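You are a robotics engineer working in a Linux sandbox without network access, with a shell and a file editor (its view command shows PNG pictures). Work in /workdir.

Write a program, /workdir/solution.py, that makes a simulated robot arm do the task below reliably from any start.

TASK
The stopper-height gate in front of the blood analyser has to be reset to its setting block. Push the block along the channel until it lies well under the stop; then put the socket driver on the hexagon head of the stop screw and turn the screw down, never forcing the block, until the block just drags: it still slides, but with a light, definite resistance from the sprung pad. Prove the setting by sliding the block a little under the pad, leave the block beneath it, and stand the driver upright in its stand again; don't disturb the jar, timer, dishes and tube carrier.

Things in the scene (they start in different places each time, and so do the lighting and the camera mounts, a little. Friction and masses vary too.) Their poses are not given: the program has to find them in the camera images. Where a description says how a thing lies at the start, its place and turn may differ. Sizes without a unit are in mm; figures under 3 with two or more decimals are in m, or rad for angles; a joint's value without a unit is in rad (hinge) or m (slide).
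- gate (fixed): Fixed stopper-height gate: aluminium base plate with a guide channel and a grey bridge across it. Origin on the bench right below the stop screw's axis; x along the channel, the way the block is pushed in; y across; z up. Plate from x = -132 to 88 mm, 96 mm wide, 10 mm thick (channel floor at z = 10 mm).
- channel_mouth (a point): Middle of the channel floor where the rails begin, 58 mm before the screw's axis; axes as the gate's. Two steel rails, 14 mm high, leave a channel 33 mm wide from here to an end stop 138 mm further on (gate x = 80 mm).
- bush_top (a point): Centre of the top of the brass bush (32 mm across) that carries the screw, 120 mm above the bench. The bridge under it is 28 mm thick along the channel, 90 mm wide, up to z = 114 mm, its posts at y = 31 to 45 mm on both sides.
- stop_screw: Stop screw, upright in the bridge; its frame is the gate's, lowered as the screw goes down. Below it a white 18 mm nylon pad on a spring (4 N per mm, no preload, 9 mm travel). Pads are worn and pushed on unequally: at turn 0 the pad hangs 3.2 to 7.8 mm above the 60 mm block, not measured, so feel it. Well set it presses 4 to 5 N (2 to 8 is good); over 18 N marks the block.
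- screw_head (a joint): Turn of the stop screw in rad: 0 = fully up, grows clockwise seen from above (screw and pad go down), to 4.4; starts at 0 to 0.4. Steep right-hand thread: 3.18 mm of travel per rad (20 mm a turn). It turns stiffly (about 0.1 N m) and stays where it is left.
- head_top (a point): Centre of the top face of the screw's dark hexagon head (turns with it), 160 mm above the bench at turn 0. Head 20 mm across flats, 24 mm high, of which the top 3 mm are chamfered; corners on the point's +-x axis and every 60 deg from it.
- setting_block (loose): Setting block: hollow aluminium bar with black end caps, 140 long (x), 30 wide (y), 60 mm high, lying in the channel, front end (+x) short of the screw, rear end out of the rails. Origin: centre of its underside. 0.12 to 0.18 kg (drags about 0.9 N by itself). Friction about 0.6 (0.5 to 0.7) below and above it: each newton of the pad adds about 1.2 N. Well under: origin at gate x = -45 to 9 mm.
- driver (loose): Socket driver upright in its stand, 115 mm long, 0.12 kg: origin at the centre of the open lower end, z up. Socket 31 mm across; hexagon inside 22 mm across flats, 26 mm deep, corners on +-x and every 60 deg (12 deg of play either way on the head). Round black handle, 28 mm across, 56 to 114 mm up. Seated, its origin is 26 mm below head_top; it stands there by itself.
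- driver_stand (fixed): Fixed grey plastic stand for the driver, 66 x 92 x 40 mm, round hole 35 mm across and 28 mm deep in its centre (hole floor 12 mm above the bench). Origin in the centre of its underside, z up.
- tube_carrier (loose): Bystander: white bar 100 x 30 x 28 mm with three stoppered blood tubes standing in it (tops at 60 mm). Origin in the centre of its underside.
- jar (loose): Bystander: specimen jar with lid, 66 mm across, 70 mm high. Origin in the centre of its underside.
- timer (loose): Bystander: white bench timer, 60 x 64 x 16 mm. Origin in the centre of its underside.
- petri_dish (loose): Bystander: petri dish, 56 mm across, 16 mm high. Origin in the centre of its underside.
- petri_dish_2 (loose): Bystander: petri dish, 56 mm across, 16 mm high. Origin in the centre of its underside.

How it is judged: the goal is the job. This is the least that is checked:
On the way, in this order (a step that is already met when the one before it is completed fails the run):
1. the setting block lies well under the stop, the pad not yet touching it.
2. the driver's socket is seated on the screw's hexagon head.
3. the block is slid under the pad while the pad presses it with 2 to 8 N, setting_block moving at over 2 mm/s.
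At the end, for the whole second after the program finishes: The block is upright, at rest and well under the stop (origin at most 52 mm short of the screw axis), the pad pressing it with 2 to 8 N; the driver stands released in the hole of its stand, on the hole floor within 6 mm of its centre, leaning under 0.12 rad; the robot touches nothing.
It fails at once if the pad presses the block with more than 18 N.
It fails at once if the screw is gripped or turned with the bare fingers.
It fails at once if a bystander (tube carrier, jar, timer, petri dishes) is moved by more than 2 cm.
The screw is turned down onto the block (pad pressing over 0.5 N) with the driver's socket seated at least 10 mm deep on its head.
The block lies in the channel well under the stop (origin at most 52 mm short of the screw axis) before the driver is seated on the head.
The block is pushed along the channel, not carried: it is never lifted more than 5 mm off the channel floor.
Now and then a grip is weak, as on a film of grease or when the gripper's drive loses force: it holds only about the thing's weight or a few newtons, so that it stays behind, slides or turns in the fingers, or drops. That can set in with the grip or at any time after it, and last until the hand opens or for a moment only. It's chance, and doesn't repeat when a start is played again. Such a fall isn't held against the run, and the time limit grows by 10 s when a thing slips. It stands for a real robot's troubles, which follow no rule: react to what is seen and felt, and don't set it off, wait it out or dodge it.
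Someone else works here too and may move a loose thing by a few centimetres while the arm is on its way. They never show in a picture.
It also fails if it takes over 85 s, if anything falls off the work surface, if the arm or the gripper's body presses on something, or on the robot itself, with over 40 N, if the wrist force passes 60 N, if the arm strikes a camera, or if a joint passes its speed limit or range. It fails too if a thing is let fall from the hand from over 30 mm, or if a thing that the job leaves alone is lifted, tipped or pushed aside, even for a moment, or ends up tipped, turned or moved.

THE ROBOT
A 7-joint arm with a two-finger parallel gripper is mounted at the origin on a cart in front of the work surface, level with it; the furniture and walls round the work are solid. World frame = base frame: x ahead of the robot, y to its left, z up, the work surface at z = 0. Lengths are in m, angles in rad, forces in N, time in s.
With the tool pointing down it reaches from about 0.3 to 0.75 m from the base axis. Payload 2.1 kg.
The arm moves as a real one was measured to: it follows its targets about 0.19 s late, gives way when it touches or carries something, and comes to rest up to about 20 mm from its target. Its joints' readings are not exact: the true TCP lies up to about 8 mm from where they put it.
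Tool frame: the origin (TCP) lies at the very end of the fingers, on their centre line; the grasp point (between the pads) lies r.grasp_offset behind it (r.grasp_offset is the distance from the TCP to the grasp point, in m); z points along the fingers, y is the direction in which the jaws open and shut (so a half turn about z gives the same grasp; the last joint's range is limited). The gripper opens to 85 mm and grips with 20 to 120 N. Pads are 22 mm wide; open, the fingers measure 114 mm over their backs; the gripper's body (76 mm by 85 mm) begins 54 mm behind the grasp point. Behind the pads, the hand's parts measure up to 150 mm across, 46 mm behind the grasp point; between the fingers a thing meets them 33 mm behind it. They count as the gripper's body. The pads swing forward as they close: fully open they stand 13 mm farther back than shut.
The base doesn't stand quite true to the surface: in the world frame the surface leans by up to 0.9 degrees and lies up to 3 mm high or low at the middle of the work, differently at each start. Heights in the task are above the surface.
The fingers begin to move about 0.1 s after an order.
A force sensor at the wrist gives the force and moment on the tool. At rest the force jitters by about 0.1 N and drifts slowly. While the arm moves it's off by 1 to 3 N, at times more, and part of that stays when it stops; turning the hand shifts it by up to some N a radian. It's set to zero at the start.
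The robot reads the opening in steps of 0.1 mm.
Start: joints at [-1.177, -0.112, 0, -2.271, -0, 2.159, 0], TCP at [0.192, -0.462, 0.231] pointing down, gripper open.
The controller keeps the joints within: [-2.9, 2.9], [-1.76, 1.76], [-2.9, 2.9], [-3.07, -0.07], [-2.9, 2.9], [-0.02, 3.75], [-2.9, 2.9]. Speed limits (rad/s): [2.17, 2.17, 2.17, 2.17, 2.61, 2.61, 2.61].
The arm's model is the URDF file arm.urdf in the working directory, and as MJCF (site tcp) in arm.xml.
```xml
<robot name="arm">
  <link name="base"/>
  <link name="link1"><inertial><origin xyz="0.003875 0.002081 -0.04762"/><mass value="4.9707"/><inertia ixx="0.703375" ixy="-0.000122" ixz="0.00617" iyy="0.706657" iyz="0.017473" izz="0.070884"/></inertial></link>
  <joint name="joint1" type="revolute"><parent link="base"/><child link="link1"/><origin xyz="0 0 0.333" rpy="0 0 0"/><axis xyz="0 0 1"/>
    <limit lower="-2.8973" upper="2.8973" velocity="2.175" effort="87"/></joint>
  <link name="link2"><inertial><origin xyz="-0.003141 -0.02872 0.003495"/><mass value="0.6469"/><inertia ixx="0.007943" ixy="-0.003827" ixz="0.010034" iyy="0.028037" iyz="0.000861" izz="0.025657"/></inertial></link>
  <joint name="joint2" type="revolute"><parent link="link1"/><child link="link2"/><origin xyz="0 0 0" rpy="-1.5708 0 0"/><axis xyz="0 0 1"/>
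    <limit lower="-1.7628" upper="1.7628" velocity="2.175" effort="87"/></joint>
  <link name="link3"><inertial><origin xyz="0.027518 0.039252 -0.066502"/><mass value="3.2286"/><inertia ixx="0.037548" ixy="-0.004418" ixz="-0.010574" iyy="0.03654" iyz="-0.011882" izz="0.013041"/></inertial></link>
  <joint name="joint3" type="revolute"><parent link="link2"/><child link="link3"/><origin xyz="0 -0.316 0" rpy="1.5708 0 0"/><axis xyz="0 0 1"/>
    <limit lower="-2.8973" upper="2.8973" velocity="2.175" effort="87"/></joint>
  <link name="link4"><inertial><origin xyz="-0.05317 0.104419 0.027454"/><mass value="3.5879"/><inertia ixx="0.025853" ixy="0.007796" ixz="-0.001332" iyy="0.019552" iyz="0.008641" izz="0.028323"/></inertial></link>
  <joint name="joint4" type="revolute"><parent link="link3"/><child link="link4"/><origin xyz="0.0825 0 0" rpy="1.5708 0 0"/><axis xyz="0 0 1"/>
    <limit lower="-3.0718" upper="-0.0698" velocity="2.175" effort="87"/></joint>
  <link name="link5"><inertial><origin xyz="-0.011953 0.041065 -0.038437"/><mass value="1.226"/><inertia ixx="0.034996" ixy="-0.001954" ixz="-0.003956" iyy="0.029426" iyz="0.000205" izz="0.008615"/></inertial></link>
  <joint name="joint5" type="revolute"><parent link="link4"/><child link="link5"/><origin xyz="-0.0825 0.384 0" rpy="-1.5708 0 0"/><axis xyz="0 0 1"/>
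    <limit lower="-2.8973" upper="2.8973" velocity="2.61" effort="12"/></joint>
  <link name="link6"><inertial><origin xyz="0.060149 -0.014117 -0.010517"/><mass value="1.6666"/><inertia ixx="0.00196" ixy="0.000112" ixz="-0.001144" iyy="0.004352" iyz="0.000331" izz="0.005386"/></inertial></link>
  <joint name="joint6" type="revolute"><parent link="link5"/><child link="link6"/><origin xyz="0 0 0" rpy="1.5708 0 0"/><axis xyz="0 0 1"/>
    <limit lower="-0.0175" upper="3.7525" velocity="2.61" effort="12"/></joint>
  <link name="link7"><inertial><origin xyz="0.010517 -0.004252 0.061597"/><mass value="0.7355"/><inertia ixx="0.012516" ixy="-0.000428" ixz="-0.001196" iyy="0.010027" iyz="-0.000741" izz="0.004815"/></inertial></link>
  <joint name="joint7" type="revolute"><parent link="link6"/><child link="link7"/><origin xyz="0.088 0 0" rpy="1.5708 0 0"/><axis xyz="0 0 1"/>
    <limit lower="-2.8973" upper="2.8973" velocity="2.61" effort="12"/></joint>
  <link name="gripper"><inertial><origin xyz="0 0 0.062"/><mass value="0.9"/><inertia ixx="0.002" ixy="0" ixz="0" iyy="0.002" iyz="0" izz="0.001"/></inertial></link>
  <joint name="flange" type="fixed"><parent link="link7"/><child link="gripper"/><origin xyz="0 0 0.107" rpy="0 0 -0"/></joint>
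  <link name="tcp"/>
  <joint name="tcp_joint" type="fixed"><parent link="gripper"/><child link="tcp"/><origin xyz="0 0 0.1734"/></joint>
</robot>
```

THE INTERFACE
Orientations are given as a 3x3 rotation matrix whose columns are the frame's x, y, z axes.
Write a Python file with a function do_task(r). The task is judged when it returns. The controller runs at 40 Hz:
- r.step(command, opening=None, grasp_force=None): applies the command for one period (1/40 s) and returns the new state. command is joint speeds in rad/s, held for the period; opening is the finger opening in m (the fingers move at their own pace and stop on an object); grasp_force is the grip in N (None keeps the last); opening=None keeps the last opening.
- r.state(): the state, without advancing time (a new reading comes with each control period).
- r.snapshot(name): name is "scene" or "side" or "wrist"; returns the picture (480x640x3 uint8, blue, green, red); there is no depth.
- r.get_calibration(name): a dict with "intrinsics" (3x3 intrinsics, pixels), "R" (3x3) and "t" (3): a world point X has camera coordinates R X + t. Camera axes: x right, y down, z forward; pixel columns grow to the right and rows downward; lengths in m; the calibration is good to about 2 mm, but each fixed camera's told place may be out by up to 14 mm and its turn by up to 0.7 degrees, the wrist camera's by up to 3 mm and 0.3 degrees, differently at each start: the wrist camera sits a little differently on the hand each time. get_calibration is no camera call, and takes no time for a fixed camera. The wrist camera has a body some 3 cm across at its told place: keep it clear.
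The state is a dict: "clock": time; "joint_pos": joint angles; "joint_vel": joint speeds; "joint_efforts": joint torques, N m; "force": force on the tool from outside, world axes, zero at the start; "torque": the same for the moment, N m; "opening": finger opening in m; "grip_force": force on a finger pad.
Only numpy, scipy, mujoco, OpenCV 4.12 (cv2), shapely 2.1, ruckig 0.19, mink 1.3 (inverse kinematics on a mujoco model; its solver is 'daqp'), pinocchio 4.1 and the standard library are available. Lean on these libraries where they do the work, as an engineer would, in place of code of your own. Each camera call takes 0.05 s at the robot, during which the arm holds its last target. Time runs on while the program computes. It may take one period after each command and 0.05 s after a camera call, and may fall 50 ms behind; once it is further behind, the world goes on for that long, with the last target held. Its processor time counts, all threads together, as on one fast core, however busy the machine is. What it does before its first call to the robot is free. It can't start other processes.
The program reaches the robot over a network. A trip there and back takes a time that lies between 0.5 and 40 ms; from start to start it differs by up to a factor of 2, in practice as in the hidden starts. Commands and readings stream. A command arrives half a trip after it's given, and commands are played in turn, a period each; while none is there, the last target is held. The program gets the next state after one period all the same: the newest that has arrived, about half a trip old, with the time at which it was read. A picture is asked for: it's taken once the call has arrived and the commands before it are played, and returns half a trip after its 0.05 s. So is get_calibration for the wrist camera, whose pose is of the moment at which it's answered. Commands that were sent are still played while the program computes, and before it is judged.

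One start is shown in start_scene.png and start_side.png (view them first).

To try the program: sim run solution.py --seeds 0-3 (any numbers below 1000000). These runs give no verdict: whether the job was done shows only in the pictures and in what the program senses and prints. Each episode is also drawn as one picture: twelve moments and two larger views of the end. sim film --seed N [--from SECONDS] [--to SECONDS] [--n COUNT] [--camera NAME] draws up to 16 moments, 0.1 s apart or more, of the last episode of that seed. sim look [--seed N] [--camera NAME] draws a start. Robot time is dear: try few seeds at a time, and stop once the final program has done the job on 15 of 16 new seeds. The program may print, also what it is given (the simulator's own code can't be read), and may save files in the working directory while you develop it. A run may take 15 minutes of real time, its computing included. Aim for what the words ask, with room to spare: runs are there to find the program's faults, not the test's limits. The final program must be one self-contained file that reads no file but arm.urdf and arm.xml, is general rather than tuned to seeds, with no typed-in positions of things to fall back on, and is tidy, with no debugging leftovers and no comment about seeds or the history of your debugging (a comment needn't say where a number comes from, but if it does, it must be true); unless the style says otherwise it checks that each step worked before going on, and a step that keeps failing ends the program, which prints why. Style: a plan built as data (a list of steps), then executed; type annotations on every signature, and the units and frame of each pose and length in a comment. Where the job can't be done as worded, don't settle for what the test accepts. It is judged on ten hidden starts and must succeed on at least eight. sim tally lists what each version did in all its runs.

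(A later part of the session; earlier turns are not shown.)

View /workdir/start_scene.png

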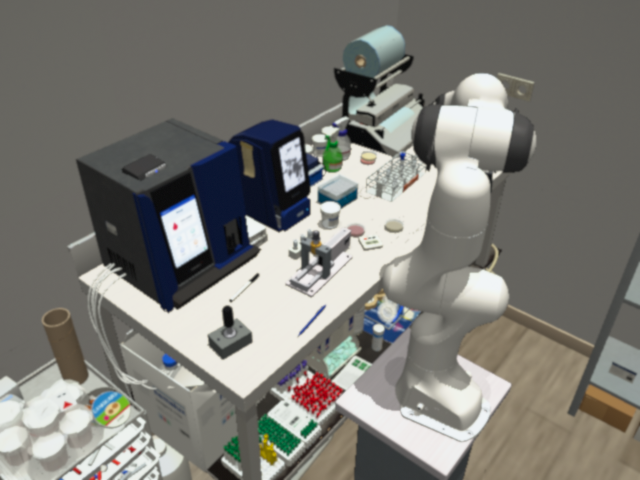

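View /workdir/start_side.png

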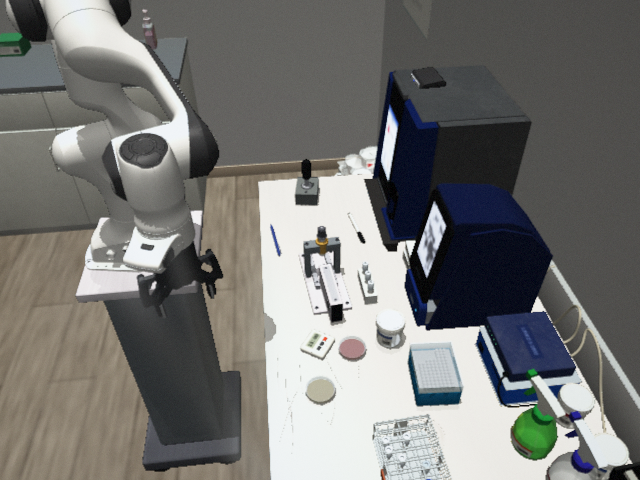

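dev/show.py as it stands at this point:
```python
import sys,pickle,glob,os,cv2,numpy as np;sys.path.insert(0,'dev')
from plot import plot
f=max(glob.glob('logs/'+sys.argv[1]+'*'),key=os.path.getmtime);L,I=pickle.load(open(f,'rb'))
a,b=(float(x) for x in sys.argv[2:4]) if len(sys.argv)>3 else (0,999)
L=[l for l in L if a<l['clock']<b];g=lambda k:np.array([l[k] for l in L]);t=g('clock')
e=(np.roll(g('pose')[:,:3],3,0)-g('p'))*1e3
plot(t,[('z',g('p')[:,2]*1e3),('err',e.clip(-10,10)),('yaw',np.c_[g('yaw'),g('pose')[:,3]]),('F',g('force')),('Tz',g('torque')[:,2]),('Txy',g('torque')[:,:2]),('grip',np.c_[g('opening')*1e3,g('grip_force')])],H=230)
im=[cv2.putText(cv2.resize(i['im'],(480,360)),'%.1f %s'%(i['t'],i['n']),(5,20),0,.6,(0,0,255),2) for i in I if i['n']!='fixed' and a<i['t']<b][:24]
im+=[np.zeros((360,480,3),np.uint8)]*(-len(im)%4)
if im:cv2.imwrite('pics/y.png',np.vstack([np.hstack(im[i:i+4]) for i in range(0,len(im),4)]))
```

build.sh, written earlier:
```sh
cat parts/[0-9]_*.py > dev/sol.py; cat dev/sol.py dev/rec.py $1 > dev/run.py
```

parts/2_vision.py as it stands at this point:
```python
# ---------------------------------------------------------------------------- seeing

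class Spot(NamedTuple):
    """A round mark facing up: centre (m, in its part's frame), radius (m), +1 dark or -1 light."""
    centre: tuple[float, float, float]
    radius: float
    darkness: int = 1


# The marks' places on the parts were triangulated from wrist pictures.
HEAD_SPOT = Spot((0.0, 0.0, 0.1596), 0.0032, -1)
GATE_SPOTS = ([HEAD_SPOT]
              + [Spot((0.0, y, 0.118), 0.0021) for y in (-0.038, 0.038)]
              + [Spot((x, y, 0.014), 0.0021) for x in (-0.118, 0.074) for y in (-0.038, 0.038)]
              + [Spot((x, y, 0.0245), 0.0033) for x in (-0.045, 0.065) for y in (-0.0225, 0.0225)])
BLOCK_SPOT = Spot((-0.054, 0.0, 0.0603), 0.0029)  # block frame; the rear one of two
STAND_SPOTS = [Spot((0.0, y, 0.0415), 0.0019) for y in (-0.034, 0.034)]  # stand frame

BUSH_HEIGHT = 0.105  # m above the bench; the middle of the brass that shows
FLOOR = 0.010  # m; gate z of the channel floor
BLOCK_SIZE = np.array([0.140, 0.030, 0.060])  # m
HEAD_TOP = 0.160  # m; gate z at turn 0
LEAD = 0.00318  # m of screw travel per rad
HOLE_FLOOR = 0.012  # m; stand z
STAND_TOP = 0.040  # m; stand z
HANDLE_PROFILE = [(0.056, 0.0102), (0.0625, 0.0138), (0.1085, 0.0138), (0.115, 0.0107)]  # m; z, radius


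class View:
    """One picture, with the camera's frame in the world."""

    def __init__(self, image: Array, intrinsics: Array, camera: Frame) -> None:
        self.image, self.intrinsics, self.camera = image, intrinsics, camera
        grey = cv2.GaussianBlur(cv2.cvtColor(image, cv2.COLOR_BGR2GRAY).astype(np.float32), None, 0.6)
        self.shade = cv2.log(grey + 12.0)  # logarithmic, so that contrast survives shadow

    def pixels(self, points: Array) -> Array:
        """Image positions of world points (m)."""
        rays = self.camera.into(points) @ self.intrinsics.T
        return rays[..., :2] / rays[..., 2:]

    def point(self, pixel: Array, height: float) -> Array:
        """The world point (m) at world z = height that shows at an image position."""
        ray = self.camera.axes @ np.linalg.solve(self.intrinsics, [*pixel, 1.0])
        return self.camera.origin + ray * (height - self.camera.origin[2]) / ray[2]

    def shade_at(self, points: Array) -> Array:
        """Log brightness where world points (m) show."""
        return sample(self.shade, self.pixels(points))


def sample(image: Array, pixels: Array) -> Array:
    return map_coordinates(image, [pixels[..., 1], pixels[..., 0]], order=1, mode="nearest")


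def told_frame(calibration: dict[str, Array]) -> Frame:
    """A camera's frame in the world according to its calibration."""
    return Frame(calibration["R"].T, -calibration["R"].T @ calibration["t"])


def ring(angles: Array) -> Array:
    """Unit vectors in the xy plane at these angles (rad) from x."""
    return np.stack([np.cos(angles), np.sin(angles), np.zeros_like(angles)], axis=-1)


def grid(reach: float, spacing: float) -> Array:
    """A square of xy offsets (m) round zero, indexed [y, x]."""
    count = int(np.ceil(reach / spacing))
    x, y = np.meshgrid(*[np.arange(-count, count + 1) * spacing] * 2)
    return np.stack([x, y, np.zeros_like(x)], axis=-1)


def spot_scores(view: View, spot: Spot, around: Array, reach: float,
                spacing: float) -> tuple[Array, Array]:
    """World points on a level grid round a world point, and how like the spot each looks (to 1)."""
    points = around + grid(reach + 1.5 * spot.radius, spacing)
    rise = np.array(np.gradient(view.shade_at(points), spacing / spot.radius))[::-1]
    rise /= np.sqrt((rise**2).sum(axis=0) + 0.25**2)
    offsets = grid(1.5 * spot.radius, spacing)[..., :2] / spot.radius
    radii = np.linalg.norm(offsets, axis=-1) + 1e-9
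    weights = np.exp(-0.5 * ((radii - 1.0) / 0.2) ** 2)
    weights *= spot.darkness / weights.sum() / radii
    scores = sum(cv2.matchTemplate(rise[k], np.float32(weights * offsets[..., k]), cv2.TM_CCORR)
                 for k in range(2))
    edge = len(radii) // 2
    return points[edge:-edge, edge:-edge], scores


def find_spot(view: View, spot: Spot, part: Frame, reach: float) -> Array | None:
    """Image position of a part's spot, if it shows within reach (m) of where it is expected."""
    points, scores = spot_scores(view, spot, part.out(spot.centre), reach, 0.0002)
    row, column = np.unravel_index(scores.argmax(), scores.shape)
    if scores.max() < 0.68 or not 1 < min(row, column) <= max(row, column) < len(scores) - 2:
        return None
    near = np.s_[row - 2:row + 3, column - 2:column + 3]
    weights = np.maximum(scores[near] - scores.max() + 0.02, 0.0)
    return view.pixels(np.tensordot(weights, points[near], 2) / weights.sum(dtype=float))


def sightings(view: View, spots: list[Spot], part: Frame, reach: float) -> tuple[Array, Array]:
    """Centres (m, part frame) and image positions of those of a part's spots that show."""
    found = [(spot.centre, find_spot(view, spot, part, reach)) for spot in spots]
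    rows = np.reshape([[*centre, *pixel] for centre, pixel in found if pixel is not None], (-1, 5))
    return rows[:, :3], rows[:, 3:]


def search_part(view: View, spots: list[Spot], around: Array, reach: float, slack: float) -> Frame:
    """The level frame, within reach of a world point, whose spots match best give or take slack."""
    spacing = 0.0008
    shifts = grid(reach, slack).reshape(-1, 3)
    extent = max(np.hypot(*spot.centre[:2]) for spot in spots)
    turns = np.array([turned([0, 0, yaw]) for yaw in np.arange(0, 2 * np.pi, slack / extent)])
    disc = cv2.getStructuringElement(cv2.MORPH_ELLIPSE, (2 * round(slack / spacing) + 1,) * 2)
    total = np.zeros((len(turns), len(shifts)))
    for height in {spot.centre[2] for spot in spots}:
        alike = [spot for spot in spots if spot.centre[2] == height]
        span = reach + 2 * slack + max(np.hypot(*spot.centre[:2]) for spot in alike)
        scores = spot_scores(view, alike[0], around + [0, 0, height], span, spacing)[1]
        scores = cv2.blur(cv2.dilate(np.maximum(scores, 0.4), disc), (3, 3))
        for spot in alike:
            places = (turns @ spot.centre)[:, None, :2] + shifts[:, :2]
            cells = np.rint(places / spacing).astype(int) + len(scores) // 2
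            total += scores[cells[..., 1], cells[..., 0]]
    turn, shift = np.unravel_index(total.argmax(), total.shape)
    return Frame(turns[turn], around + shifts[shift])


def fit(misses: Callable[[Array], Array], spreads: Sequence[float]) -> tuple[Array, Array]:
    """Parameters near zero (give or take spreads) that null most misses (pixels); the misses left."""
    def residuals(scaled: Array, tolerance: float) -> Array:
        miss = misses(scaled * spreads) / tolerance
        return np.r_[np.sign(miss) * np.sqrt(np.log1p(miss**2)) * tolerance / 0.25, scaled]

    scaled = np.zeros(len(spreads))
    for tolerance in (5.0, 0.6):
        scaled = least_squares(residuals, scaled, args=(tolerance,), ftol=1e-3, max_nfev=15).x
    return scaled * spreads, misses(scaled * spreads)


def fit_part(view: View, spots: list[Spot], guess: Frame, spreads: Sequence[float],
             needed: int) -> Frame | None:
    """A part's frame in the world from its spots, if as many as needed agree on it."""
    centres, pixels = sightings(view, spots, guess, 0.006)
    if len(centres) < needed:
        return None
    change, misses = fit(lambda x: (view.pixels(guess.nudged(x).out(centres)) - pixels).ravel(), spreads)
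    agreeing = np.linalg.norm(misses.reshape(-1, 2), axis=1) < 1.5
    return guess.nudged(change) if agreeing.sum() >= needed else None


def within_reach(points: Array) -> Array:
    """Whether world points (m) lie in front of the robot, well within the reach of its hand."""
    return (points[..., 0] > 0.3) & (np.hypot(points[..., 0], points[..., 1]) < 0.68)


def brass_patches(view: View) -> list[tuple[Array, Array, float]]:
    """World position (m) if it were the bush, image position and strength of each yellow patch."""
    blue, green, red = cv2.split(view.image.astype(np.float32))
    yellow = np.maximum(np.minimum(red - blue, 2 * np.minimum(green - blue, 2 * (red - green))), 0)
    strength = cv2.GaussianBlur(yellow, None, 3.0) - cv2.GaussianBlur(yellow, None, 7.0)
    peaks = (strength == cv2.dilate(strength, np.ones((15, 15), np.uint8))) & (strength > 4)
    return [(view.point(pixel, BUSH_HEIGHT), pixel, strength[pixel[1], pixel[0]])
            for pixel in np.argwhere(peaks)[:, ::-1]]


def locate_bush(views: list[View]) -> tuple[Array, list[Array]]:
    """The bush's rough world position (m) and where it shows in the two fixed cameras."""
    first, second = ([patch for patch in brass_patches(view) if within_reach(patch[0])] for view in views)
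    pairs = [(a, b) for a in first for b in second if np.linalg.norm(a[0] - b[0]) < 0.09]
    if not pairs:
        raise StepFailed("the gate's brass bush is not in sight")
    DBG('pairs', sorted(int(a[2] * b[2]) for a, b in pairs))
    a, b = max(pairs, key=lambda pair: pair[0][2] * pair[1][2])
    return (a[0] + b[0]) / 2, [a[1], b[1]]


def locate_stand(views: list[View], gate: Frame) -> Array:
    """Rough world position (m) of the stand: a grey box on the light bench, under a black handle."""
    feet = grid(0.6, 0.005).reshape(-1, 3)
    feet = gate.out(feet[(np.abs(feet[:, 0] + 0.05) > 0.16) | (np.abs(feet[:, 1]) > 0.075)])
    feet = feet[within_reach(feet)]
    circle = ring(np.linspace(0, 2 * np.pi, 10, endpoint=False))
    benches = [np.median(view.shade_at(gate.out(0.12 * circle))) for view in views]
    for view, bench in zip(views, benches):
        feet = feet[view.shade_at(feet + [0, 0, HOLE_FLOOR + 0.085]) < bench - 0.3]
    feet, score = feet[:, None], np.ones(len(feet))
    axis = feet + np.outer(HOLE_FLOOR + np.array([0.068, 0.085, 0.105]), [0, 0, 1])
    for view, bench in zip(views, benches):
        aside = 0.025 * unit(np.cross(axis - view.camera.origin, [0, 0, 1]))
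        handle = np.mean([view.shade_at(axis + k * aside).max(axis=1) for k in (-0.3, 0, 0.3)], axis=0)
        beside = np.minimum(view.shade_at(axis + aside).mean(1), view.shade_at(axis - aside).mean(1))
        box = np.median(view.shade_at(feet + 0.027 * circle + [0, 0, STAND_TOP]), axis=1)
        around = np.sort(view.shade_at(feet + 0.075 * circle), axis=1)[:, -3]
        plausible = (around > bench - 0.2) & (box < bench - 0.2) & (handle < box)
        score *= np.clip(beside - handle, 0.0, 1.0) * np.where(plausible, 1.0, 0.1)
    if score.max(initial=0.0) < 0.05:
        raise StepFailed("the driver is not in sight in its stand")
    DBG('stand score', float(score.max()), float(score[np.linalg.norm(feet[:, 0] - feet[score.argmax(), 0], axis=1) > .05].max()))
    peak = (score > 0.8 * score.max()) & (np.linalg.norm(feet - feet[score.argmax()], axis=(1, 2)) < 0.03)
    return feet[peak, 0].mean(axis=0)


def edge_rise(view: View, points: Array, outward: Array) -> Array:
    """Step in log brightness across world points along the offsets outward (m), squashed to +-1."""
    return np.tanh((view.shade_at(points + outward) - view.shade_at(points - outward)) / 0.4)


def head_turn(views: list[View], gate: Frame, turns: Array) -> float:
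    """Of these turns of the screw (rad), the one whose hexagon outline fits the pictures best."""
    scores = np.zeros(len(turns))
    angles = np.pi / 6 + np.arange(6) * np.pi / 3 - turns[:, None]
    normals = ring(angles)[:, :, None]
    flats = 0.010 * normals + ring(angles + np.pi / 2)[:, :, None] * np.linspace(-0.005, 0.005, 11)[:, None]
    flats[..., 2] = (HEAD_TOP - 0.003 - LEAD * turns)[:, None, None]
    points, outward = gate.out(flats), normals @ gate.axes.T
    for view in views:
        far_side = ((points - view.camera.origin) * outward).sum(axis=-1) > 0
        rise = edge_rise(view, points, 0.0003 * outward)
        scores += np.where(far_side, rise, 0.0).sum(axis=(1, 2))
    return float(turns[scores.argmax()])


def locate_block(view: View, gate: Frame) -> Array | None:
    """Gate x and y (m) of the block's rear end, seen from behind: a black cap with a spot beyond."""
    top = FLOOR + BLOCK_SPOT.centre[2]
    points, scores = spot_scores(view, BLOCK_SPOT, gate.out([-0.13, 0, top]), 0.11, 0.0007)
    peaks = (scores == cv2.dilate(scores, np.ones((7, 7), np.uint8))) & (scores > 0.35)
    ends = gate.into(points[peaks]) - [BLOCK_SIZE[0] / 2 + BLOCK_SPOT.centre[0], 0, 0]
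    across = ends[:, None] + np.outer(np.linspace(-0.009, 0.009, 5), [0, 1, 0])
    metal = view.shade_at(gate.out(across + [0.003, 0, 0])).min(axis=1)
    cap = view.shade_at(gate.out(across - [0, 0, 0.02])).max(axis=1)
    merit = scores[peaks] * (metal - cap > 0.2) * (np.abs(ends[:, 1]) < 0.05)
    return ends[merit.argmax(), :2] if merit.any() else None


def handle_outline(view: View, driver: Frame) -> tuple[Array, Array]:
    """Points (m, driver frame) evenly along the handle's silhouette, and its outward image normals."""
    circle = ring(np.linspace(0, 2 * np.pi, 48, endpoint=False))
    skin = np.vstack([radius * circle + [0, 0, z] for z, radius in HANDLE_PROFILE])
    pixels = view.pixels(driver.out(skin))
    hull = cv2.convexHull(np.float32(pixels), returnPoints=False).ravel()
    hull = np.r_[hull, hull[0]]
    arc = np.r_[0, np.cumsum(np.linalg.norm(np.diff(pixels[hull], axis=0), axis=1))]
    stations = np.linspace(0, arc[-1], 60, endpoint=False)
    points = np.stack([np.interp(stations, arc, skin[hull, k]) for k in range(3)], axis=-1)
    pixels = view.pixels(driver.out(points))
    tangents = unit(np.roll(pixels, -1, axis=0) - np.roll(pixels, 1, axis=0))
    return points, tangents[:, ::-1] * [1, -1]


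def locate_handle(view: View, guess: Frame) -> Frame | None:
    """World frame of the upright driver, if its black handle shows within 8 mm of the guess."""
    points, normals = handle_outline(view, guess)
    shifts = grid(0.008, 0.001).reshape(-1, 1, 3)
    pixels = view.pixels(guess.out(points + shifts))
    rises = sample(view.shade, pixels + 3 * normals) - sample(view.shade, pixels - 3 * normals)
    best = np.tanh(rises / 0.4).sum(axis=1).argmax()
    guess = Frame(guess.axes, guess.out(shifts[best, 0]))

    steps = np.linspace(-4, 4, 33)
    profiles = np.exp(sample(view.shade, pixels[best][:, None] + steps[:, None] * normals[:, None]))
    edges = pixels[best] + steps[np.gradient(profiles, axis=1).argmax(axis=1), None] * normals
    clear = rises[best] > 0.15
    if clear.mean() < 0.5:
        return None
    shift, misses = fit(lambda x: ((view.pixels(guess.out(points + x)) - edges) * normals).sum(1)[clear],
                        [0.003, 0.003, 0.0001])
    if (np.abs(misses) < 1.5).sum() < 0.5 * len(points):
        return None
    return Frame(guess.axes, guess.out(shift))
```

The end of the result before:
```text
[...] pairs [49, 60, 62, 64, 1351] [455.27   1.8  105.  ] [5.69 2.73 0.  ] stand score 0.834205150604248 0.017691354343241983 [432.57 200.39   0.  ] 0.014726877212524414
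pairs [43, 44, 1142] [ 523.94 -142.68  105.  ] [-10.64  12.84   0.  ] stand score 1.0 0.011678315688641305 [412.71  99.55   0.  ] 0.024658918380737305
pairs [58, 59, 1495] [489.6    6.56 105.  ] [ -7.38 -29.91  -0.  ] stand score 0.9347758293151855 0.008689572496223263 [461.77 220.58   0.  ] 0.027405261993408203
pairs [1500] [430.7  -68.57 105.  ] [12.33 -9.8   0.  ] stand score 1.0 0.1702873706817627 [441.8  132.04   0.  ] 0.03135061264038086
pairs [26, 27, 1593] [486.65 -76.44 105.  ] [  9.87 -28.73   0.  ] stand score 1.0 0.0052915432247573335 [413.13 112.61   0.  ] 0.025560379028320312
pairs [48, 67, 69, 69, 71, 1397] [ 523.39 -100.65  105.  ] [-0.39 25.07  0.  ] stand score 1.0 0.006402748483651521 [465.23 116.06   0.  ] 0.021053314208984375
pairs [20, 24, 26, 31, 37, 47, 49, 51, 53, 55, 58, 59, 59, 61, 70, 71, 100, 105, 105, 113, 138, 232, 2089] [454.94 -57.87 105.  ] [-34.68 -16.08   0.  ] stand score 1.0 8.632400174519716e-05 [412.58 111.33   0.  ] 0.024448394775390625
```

```bash
cd /workdir; sed -i "/DBG('pairs'/d" parts/2_vision.py; sed -i 's/score.max(initial=0.0) < 0.05/score.max(initial=0.0) < 0.03/' parts/2_vision.py; sh dev/build.sh; sim run dev/run.py --seeds 1; python3 dev/show.py '' 10 90
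```

View /workdir/pics/y.png

View /workdir/pics/z.png

```text
seed 1: ran (79.89 s, 0.28 s of it while the program computed)
  peaks (forces smoothed over 0.04 s; joint_speed as a share of its limit): {'wrist_N': 9.15, 'joint_speed': 0.68}
  printed:
      0.0 s  find_gate
             survey [-0.06 -0.04  0.21  0.07  0.27  0.08  0.34 -0.32 -1.24  7.25  2.2  -0.6 ] left 0.285 20 slope [-7.71  1.43]
             survey [ 1.29 -1.63 -0.3  -0.09  1.03  0.21  0.37 -0.09 -0.83  8.1   1.47 -0.42] left 0.533 40 slope [-6.49  1.21]
      4.8 s  gate at [0.48 0.07 0.  ], yaw 1.70, screw at 0.26 rad
      4.8 s  push_block_under
             survey [  1.24  -1.71   0.03   0.01   1.06  -0.16  -1.89  -0.47  -3.01  12.77  -8.49 -13.44] left 0.649 46 slope [-3.9  11.58]
             block [-172.14    0.1 ]
             start -172.135 touch -169.663 edge -107.217 F [-0.5  -0.37 -0.35 -0.02  0.21 -0.01] [1.61 1.57 1.46 1.25 1.28 1.23 1.18 1.29 1.39 1.41 1.37 1.37 1.37 1.42]
             survey [  1.18  -1.64  -0.09   0.11   1.18  -0.26  -2.4   -1.01  -1.17  15.68 -10.87 -18.7 ] left 3.309 54 slope [-1.26 12.  ]
             block [-106.4     0.01]
     10.7 s  find_stand
             stand score 1.0 0.0
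     12.5 s  stand at [0.55 0.22 0.  ]
             coarse [-1.09  5.57 -0.12]
     12.5 s  take_driver_from_stand
             handle [0.19 0.81 0.03]
             grip 0.026 78.553 [-0.28 -0.   71.54]
     15.8 s  seat_driver
             bottom -0.237 [  0.24  -0.5  132.94] [-1.34 -0.37  3.62]
     20.9 s  turn_screw
     24.1 s  leave_driver_on_screw
     25.3 s  feel_drag
             block [-106.4     0.01]
             start -106.402 touch -106.632 edge -99.712 F [-9.03  0.34  0.88  0.02  2.34  0.02] [13.9  13.9  13.76 13.76 13.74]
             block [-96.6   -0.68]
     32.9 s  at 1.60 rad the block drags with 13.8 N: pad 10.7 N
     32.9 s  grip_seated_driver
             handle [ 0.03 -0.01 -0.01]
             grip 0.026 78.549 [-0.01 -0.   71.46]
     35.8 s  turn_screw
     37.9 s  leave_driver_on_screw
     39.0 s  feel_drag
             block [-95.91  -0.78]
             start -95.908 touch -96.429 edge -89.93 F [-1.75 -0.17  0.31  0.01  0.43 -0.  ] [2.51 2.47 2.49 2.54 2.45 2.38 2.38 2.43 2.51]
             block [-88.88  -1.08]
     44.5 s  at 1.11 rad the block drags with 2.5 N: pad 1.3 N
     44.5 s  grip_seated_driver
             handle [-0.57 -0.49 -0.03]
             grip 0.026 78.551 [ 0.28 -0.   71.47]
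     47.5 s  turn_screw
     49.1 s  leave_driver_on_screw
     50.2 s  feel_drag
             block [-88.19  -1.17]
             start -88.187 touch -88.655 edge -82.205 F [-5.51 -0.1   0.18  0.03  1.4   0.01] [8.37 8.34 8.28 8.28 8.28]
             block [-79.77  -1.67]
     56.4 s  at 1.36 rad the block drags with 8.3 N: pad 6.1 N
     56.4 s  grip_seated_driver
             handle [-0.66 -0.35 -0.06]
             grip 0.026 78.551 [-0.1  -0.   71.52]
     59.3 s  turn_screw
     60.8 s  leave_driver_on_screw
     61.9 s  feel_drag
             block [-79.77  -1.67]
             start -79.772 touch -79.724 edge -72.773 F [-4.1   0.64  0.58  0.13  0.98  0.04] [5.76 5.7  5.73 5.73 5.69 5.68 5.66]
             block [-70.57  -1.57]
     67.7 s  at 1.23 rad the block drags with 5.7 N: pad 4.0 N
     67.7 s  grip_seated_driver
             handle [-0.74 -0.29  0.  ]
             grip 0.026 78.55 [ 0.22 -0.   71.53]
     70.6 s  stand_driver
             bottom 0.567 [ 0.79 -0.54 12.65] [-1.67 -0.2   4.17]
             final [ 0.07 -0.39 12.02]
    logs/54367_19171.pk
seed 1 drawn, picture: /workdir/pics/film_23_1.png
1 run
```

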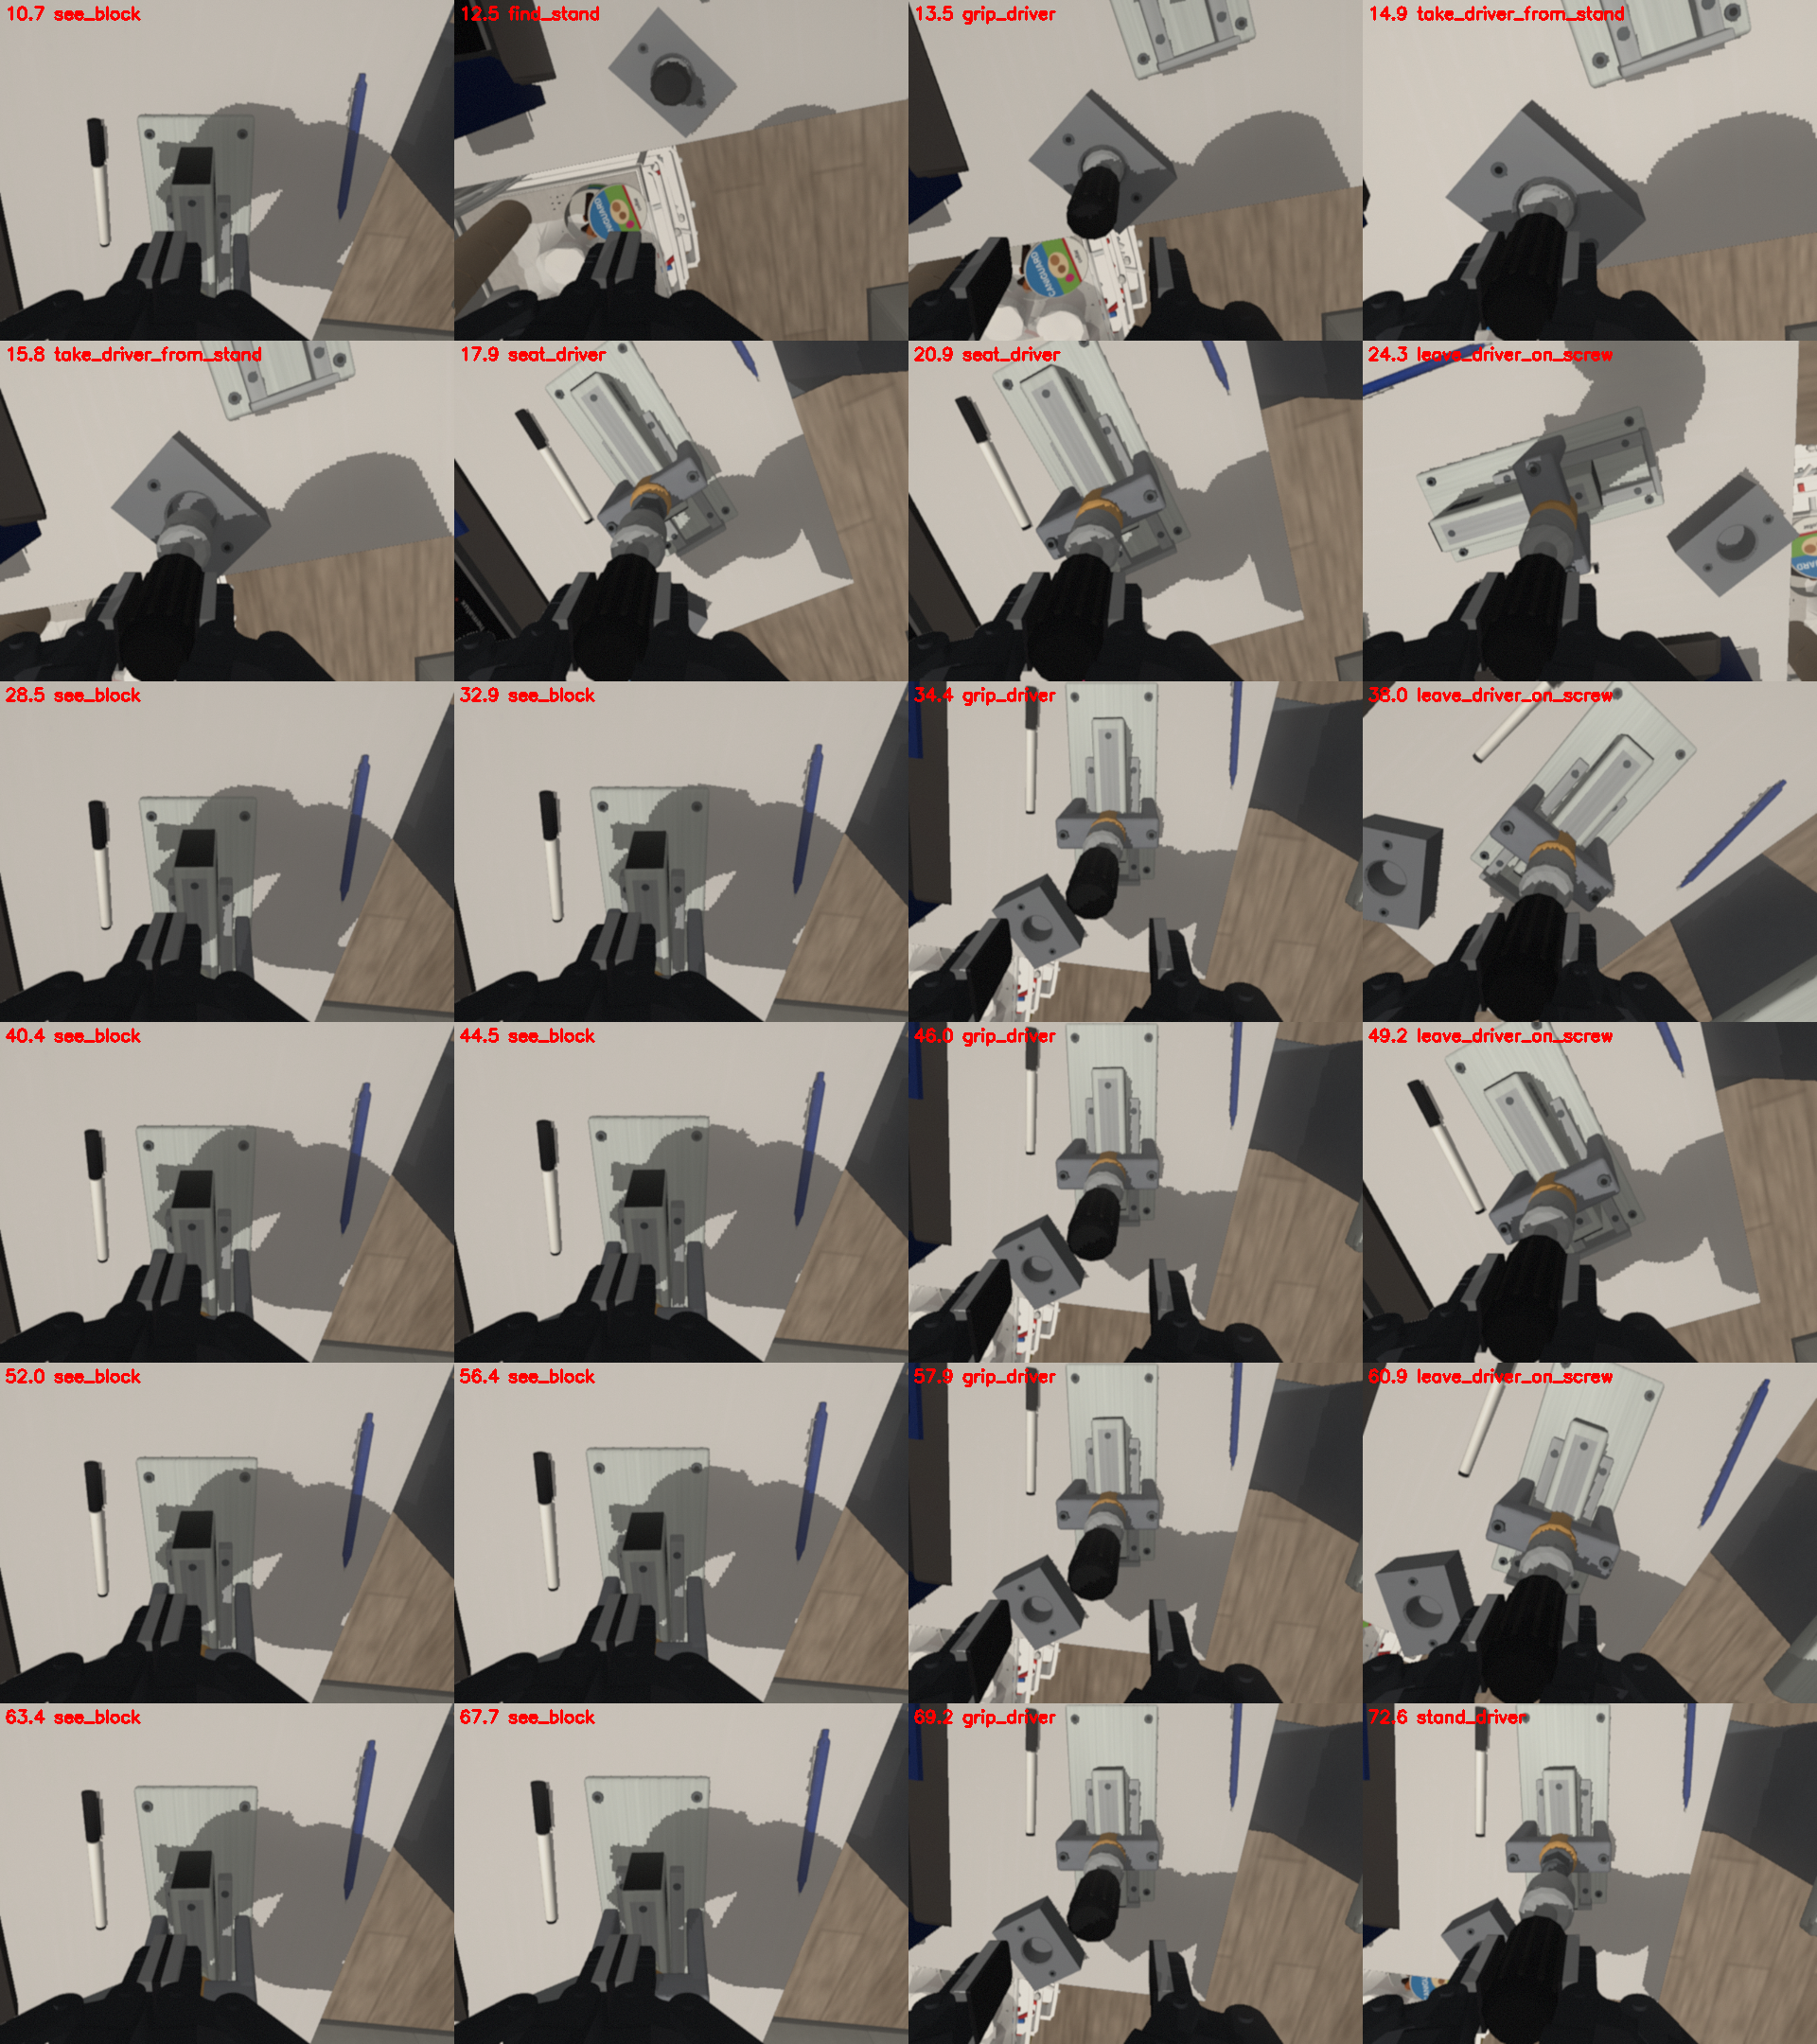

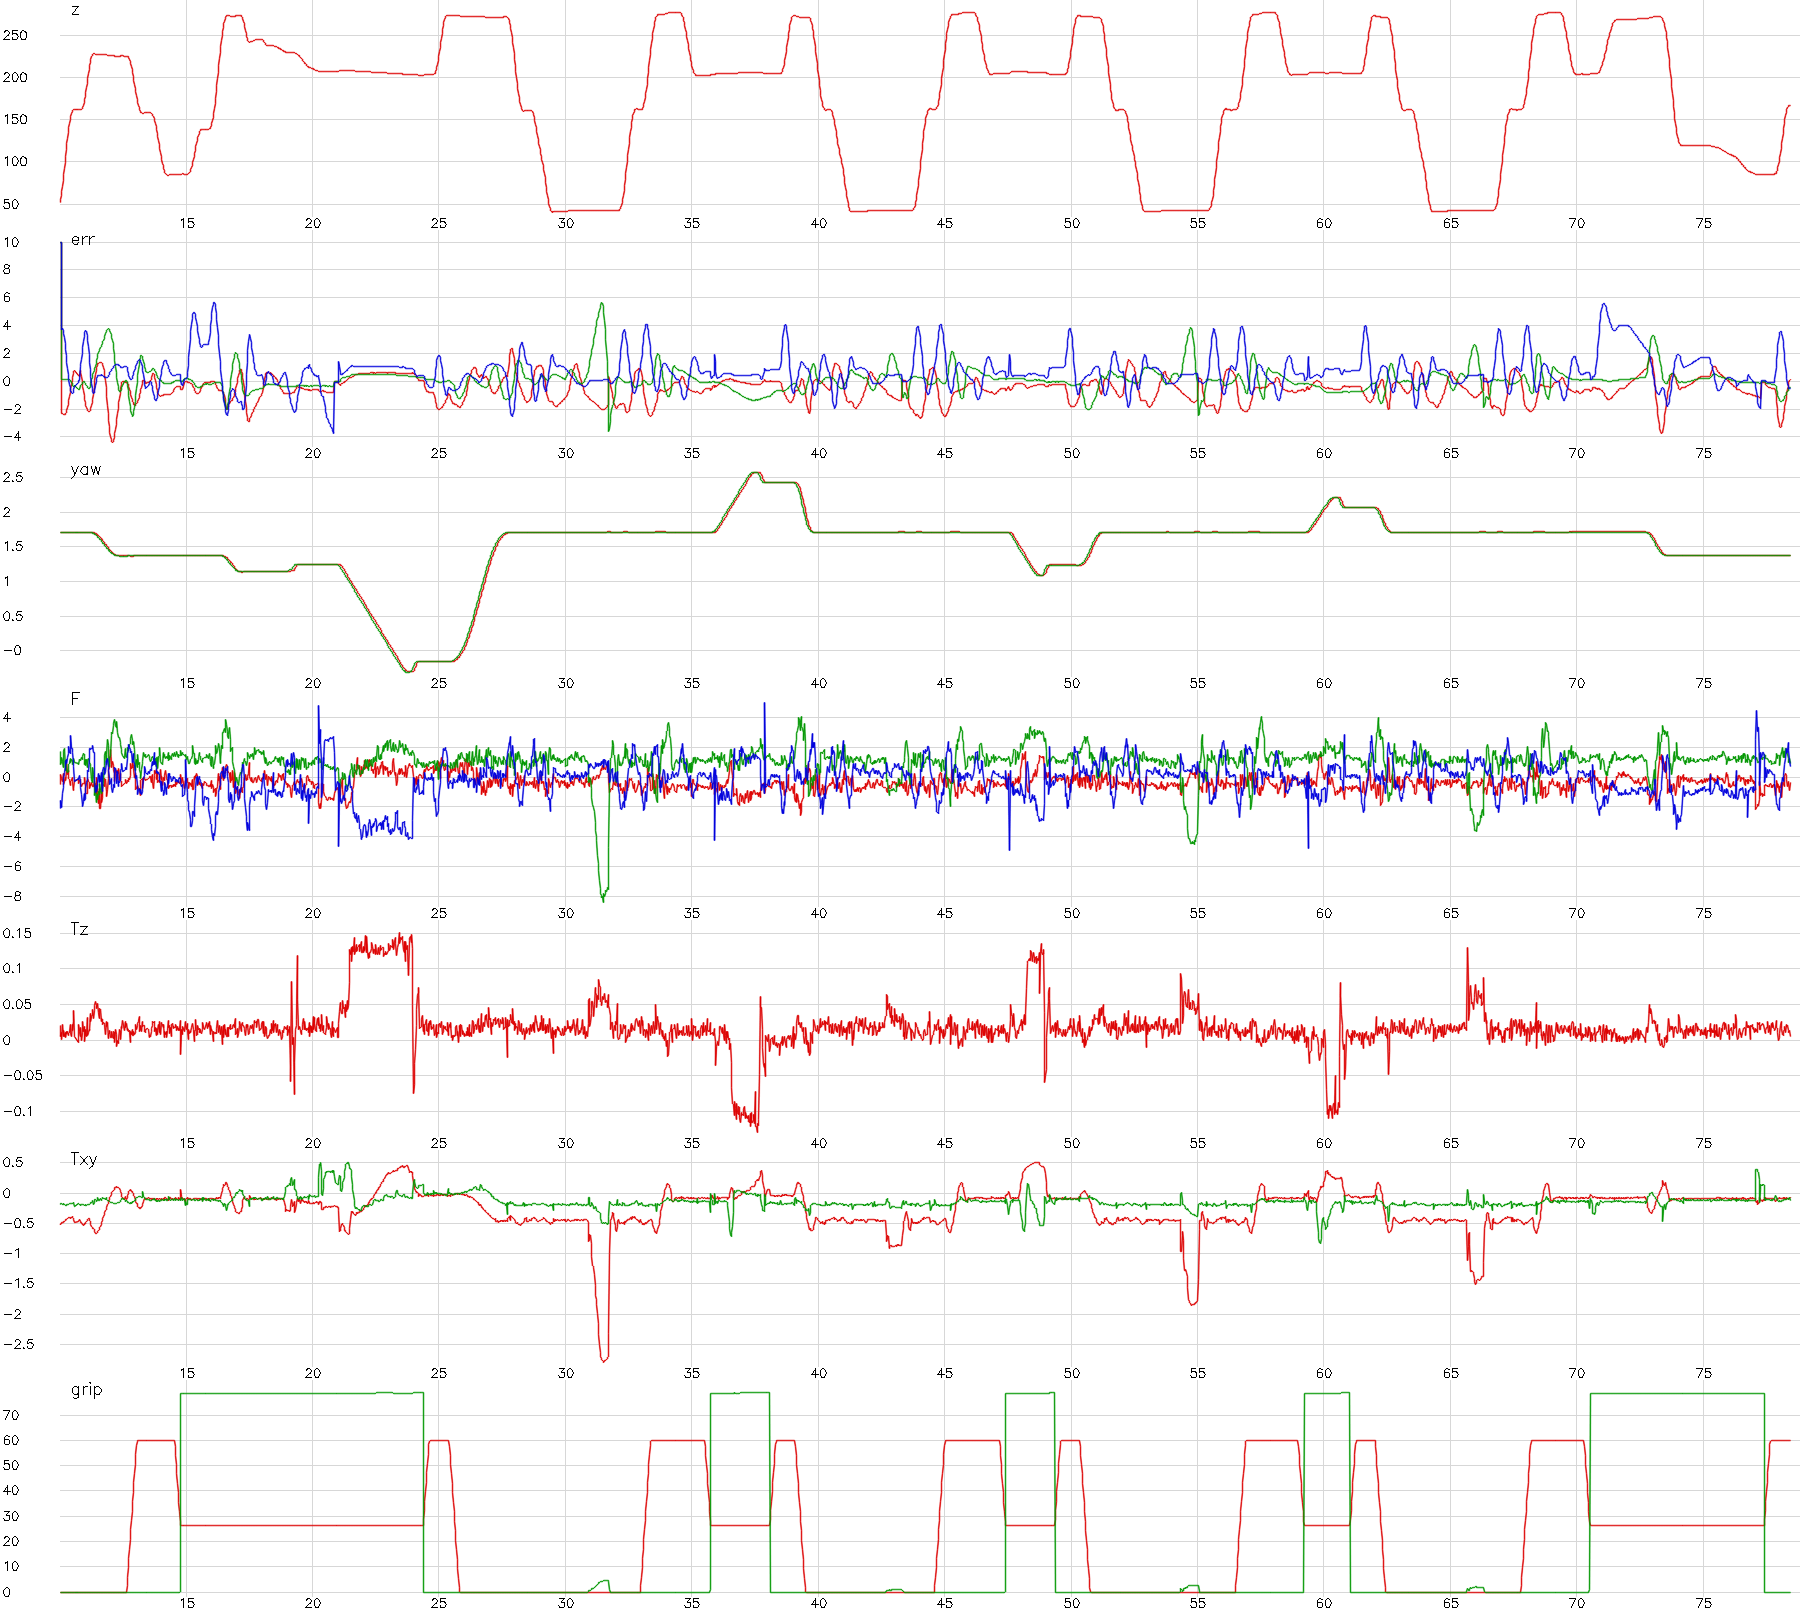

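```bash
cd /workdir; cat > dev/a7.py <<'E'
exec(open('dev/ld.py').read())
L,I=load(sys.argv[1] if len(sys.argv)>1 else '');g=I[-1]['gate']
S=[l for l in L if l['p'][2]<.046 and l['opening']<.002 and abs(l['joint_vel']).max()<.06]
F=np.array([l['force']@g.axes for l in S]);M=np.array([l['torque']@g.axes for l in S])
print(1e3/np.polyfit(M[:,1],F[:,0],1)[0],np.linalg.lstsq(np.c_[F,F[:,0]*0+1],M[:,1],rcond=None)[0]*1e3)
E
python3 dev/a7.py; python3 dev/show.py '' 18 25
```

View /workdir/pics/z.png

```text
-251.89136979889784 [-249.8   -13.79  -27.34  782.48]
```

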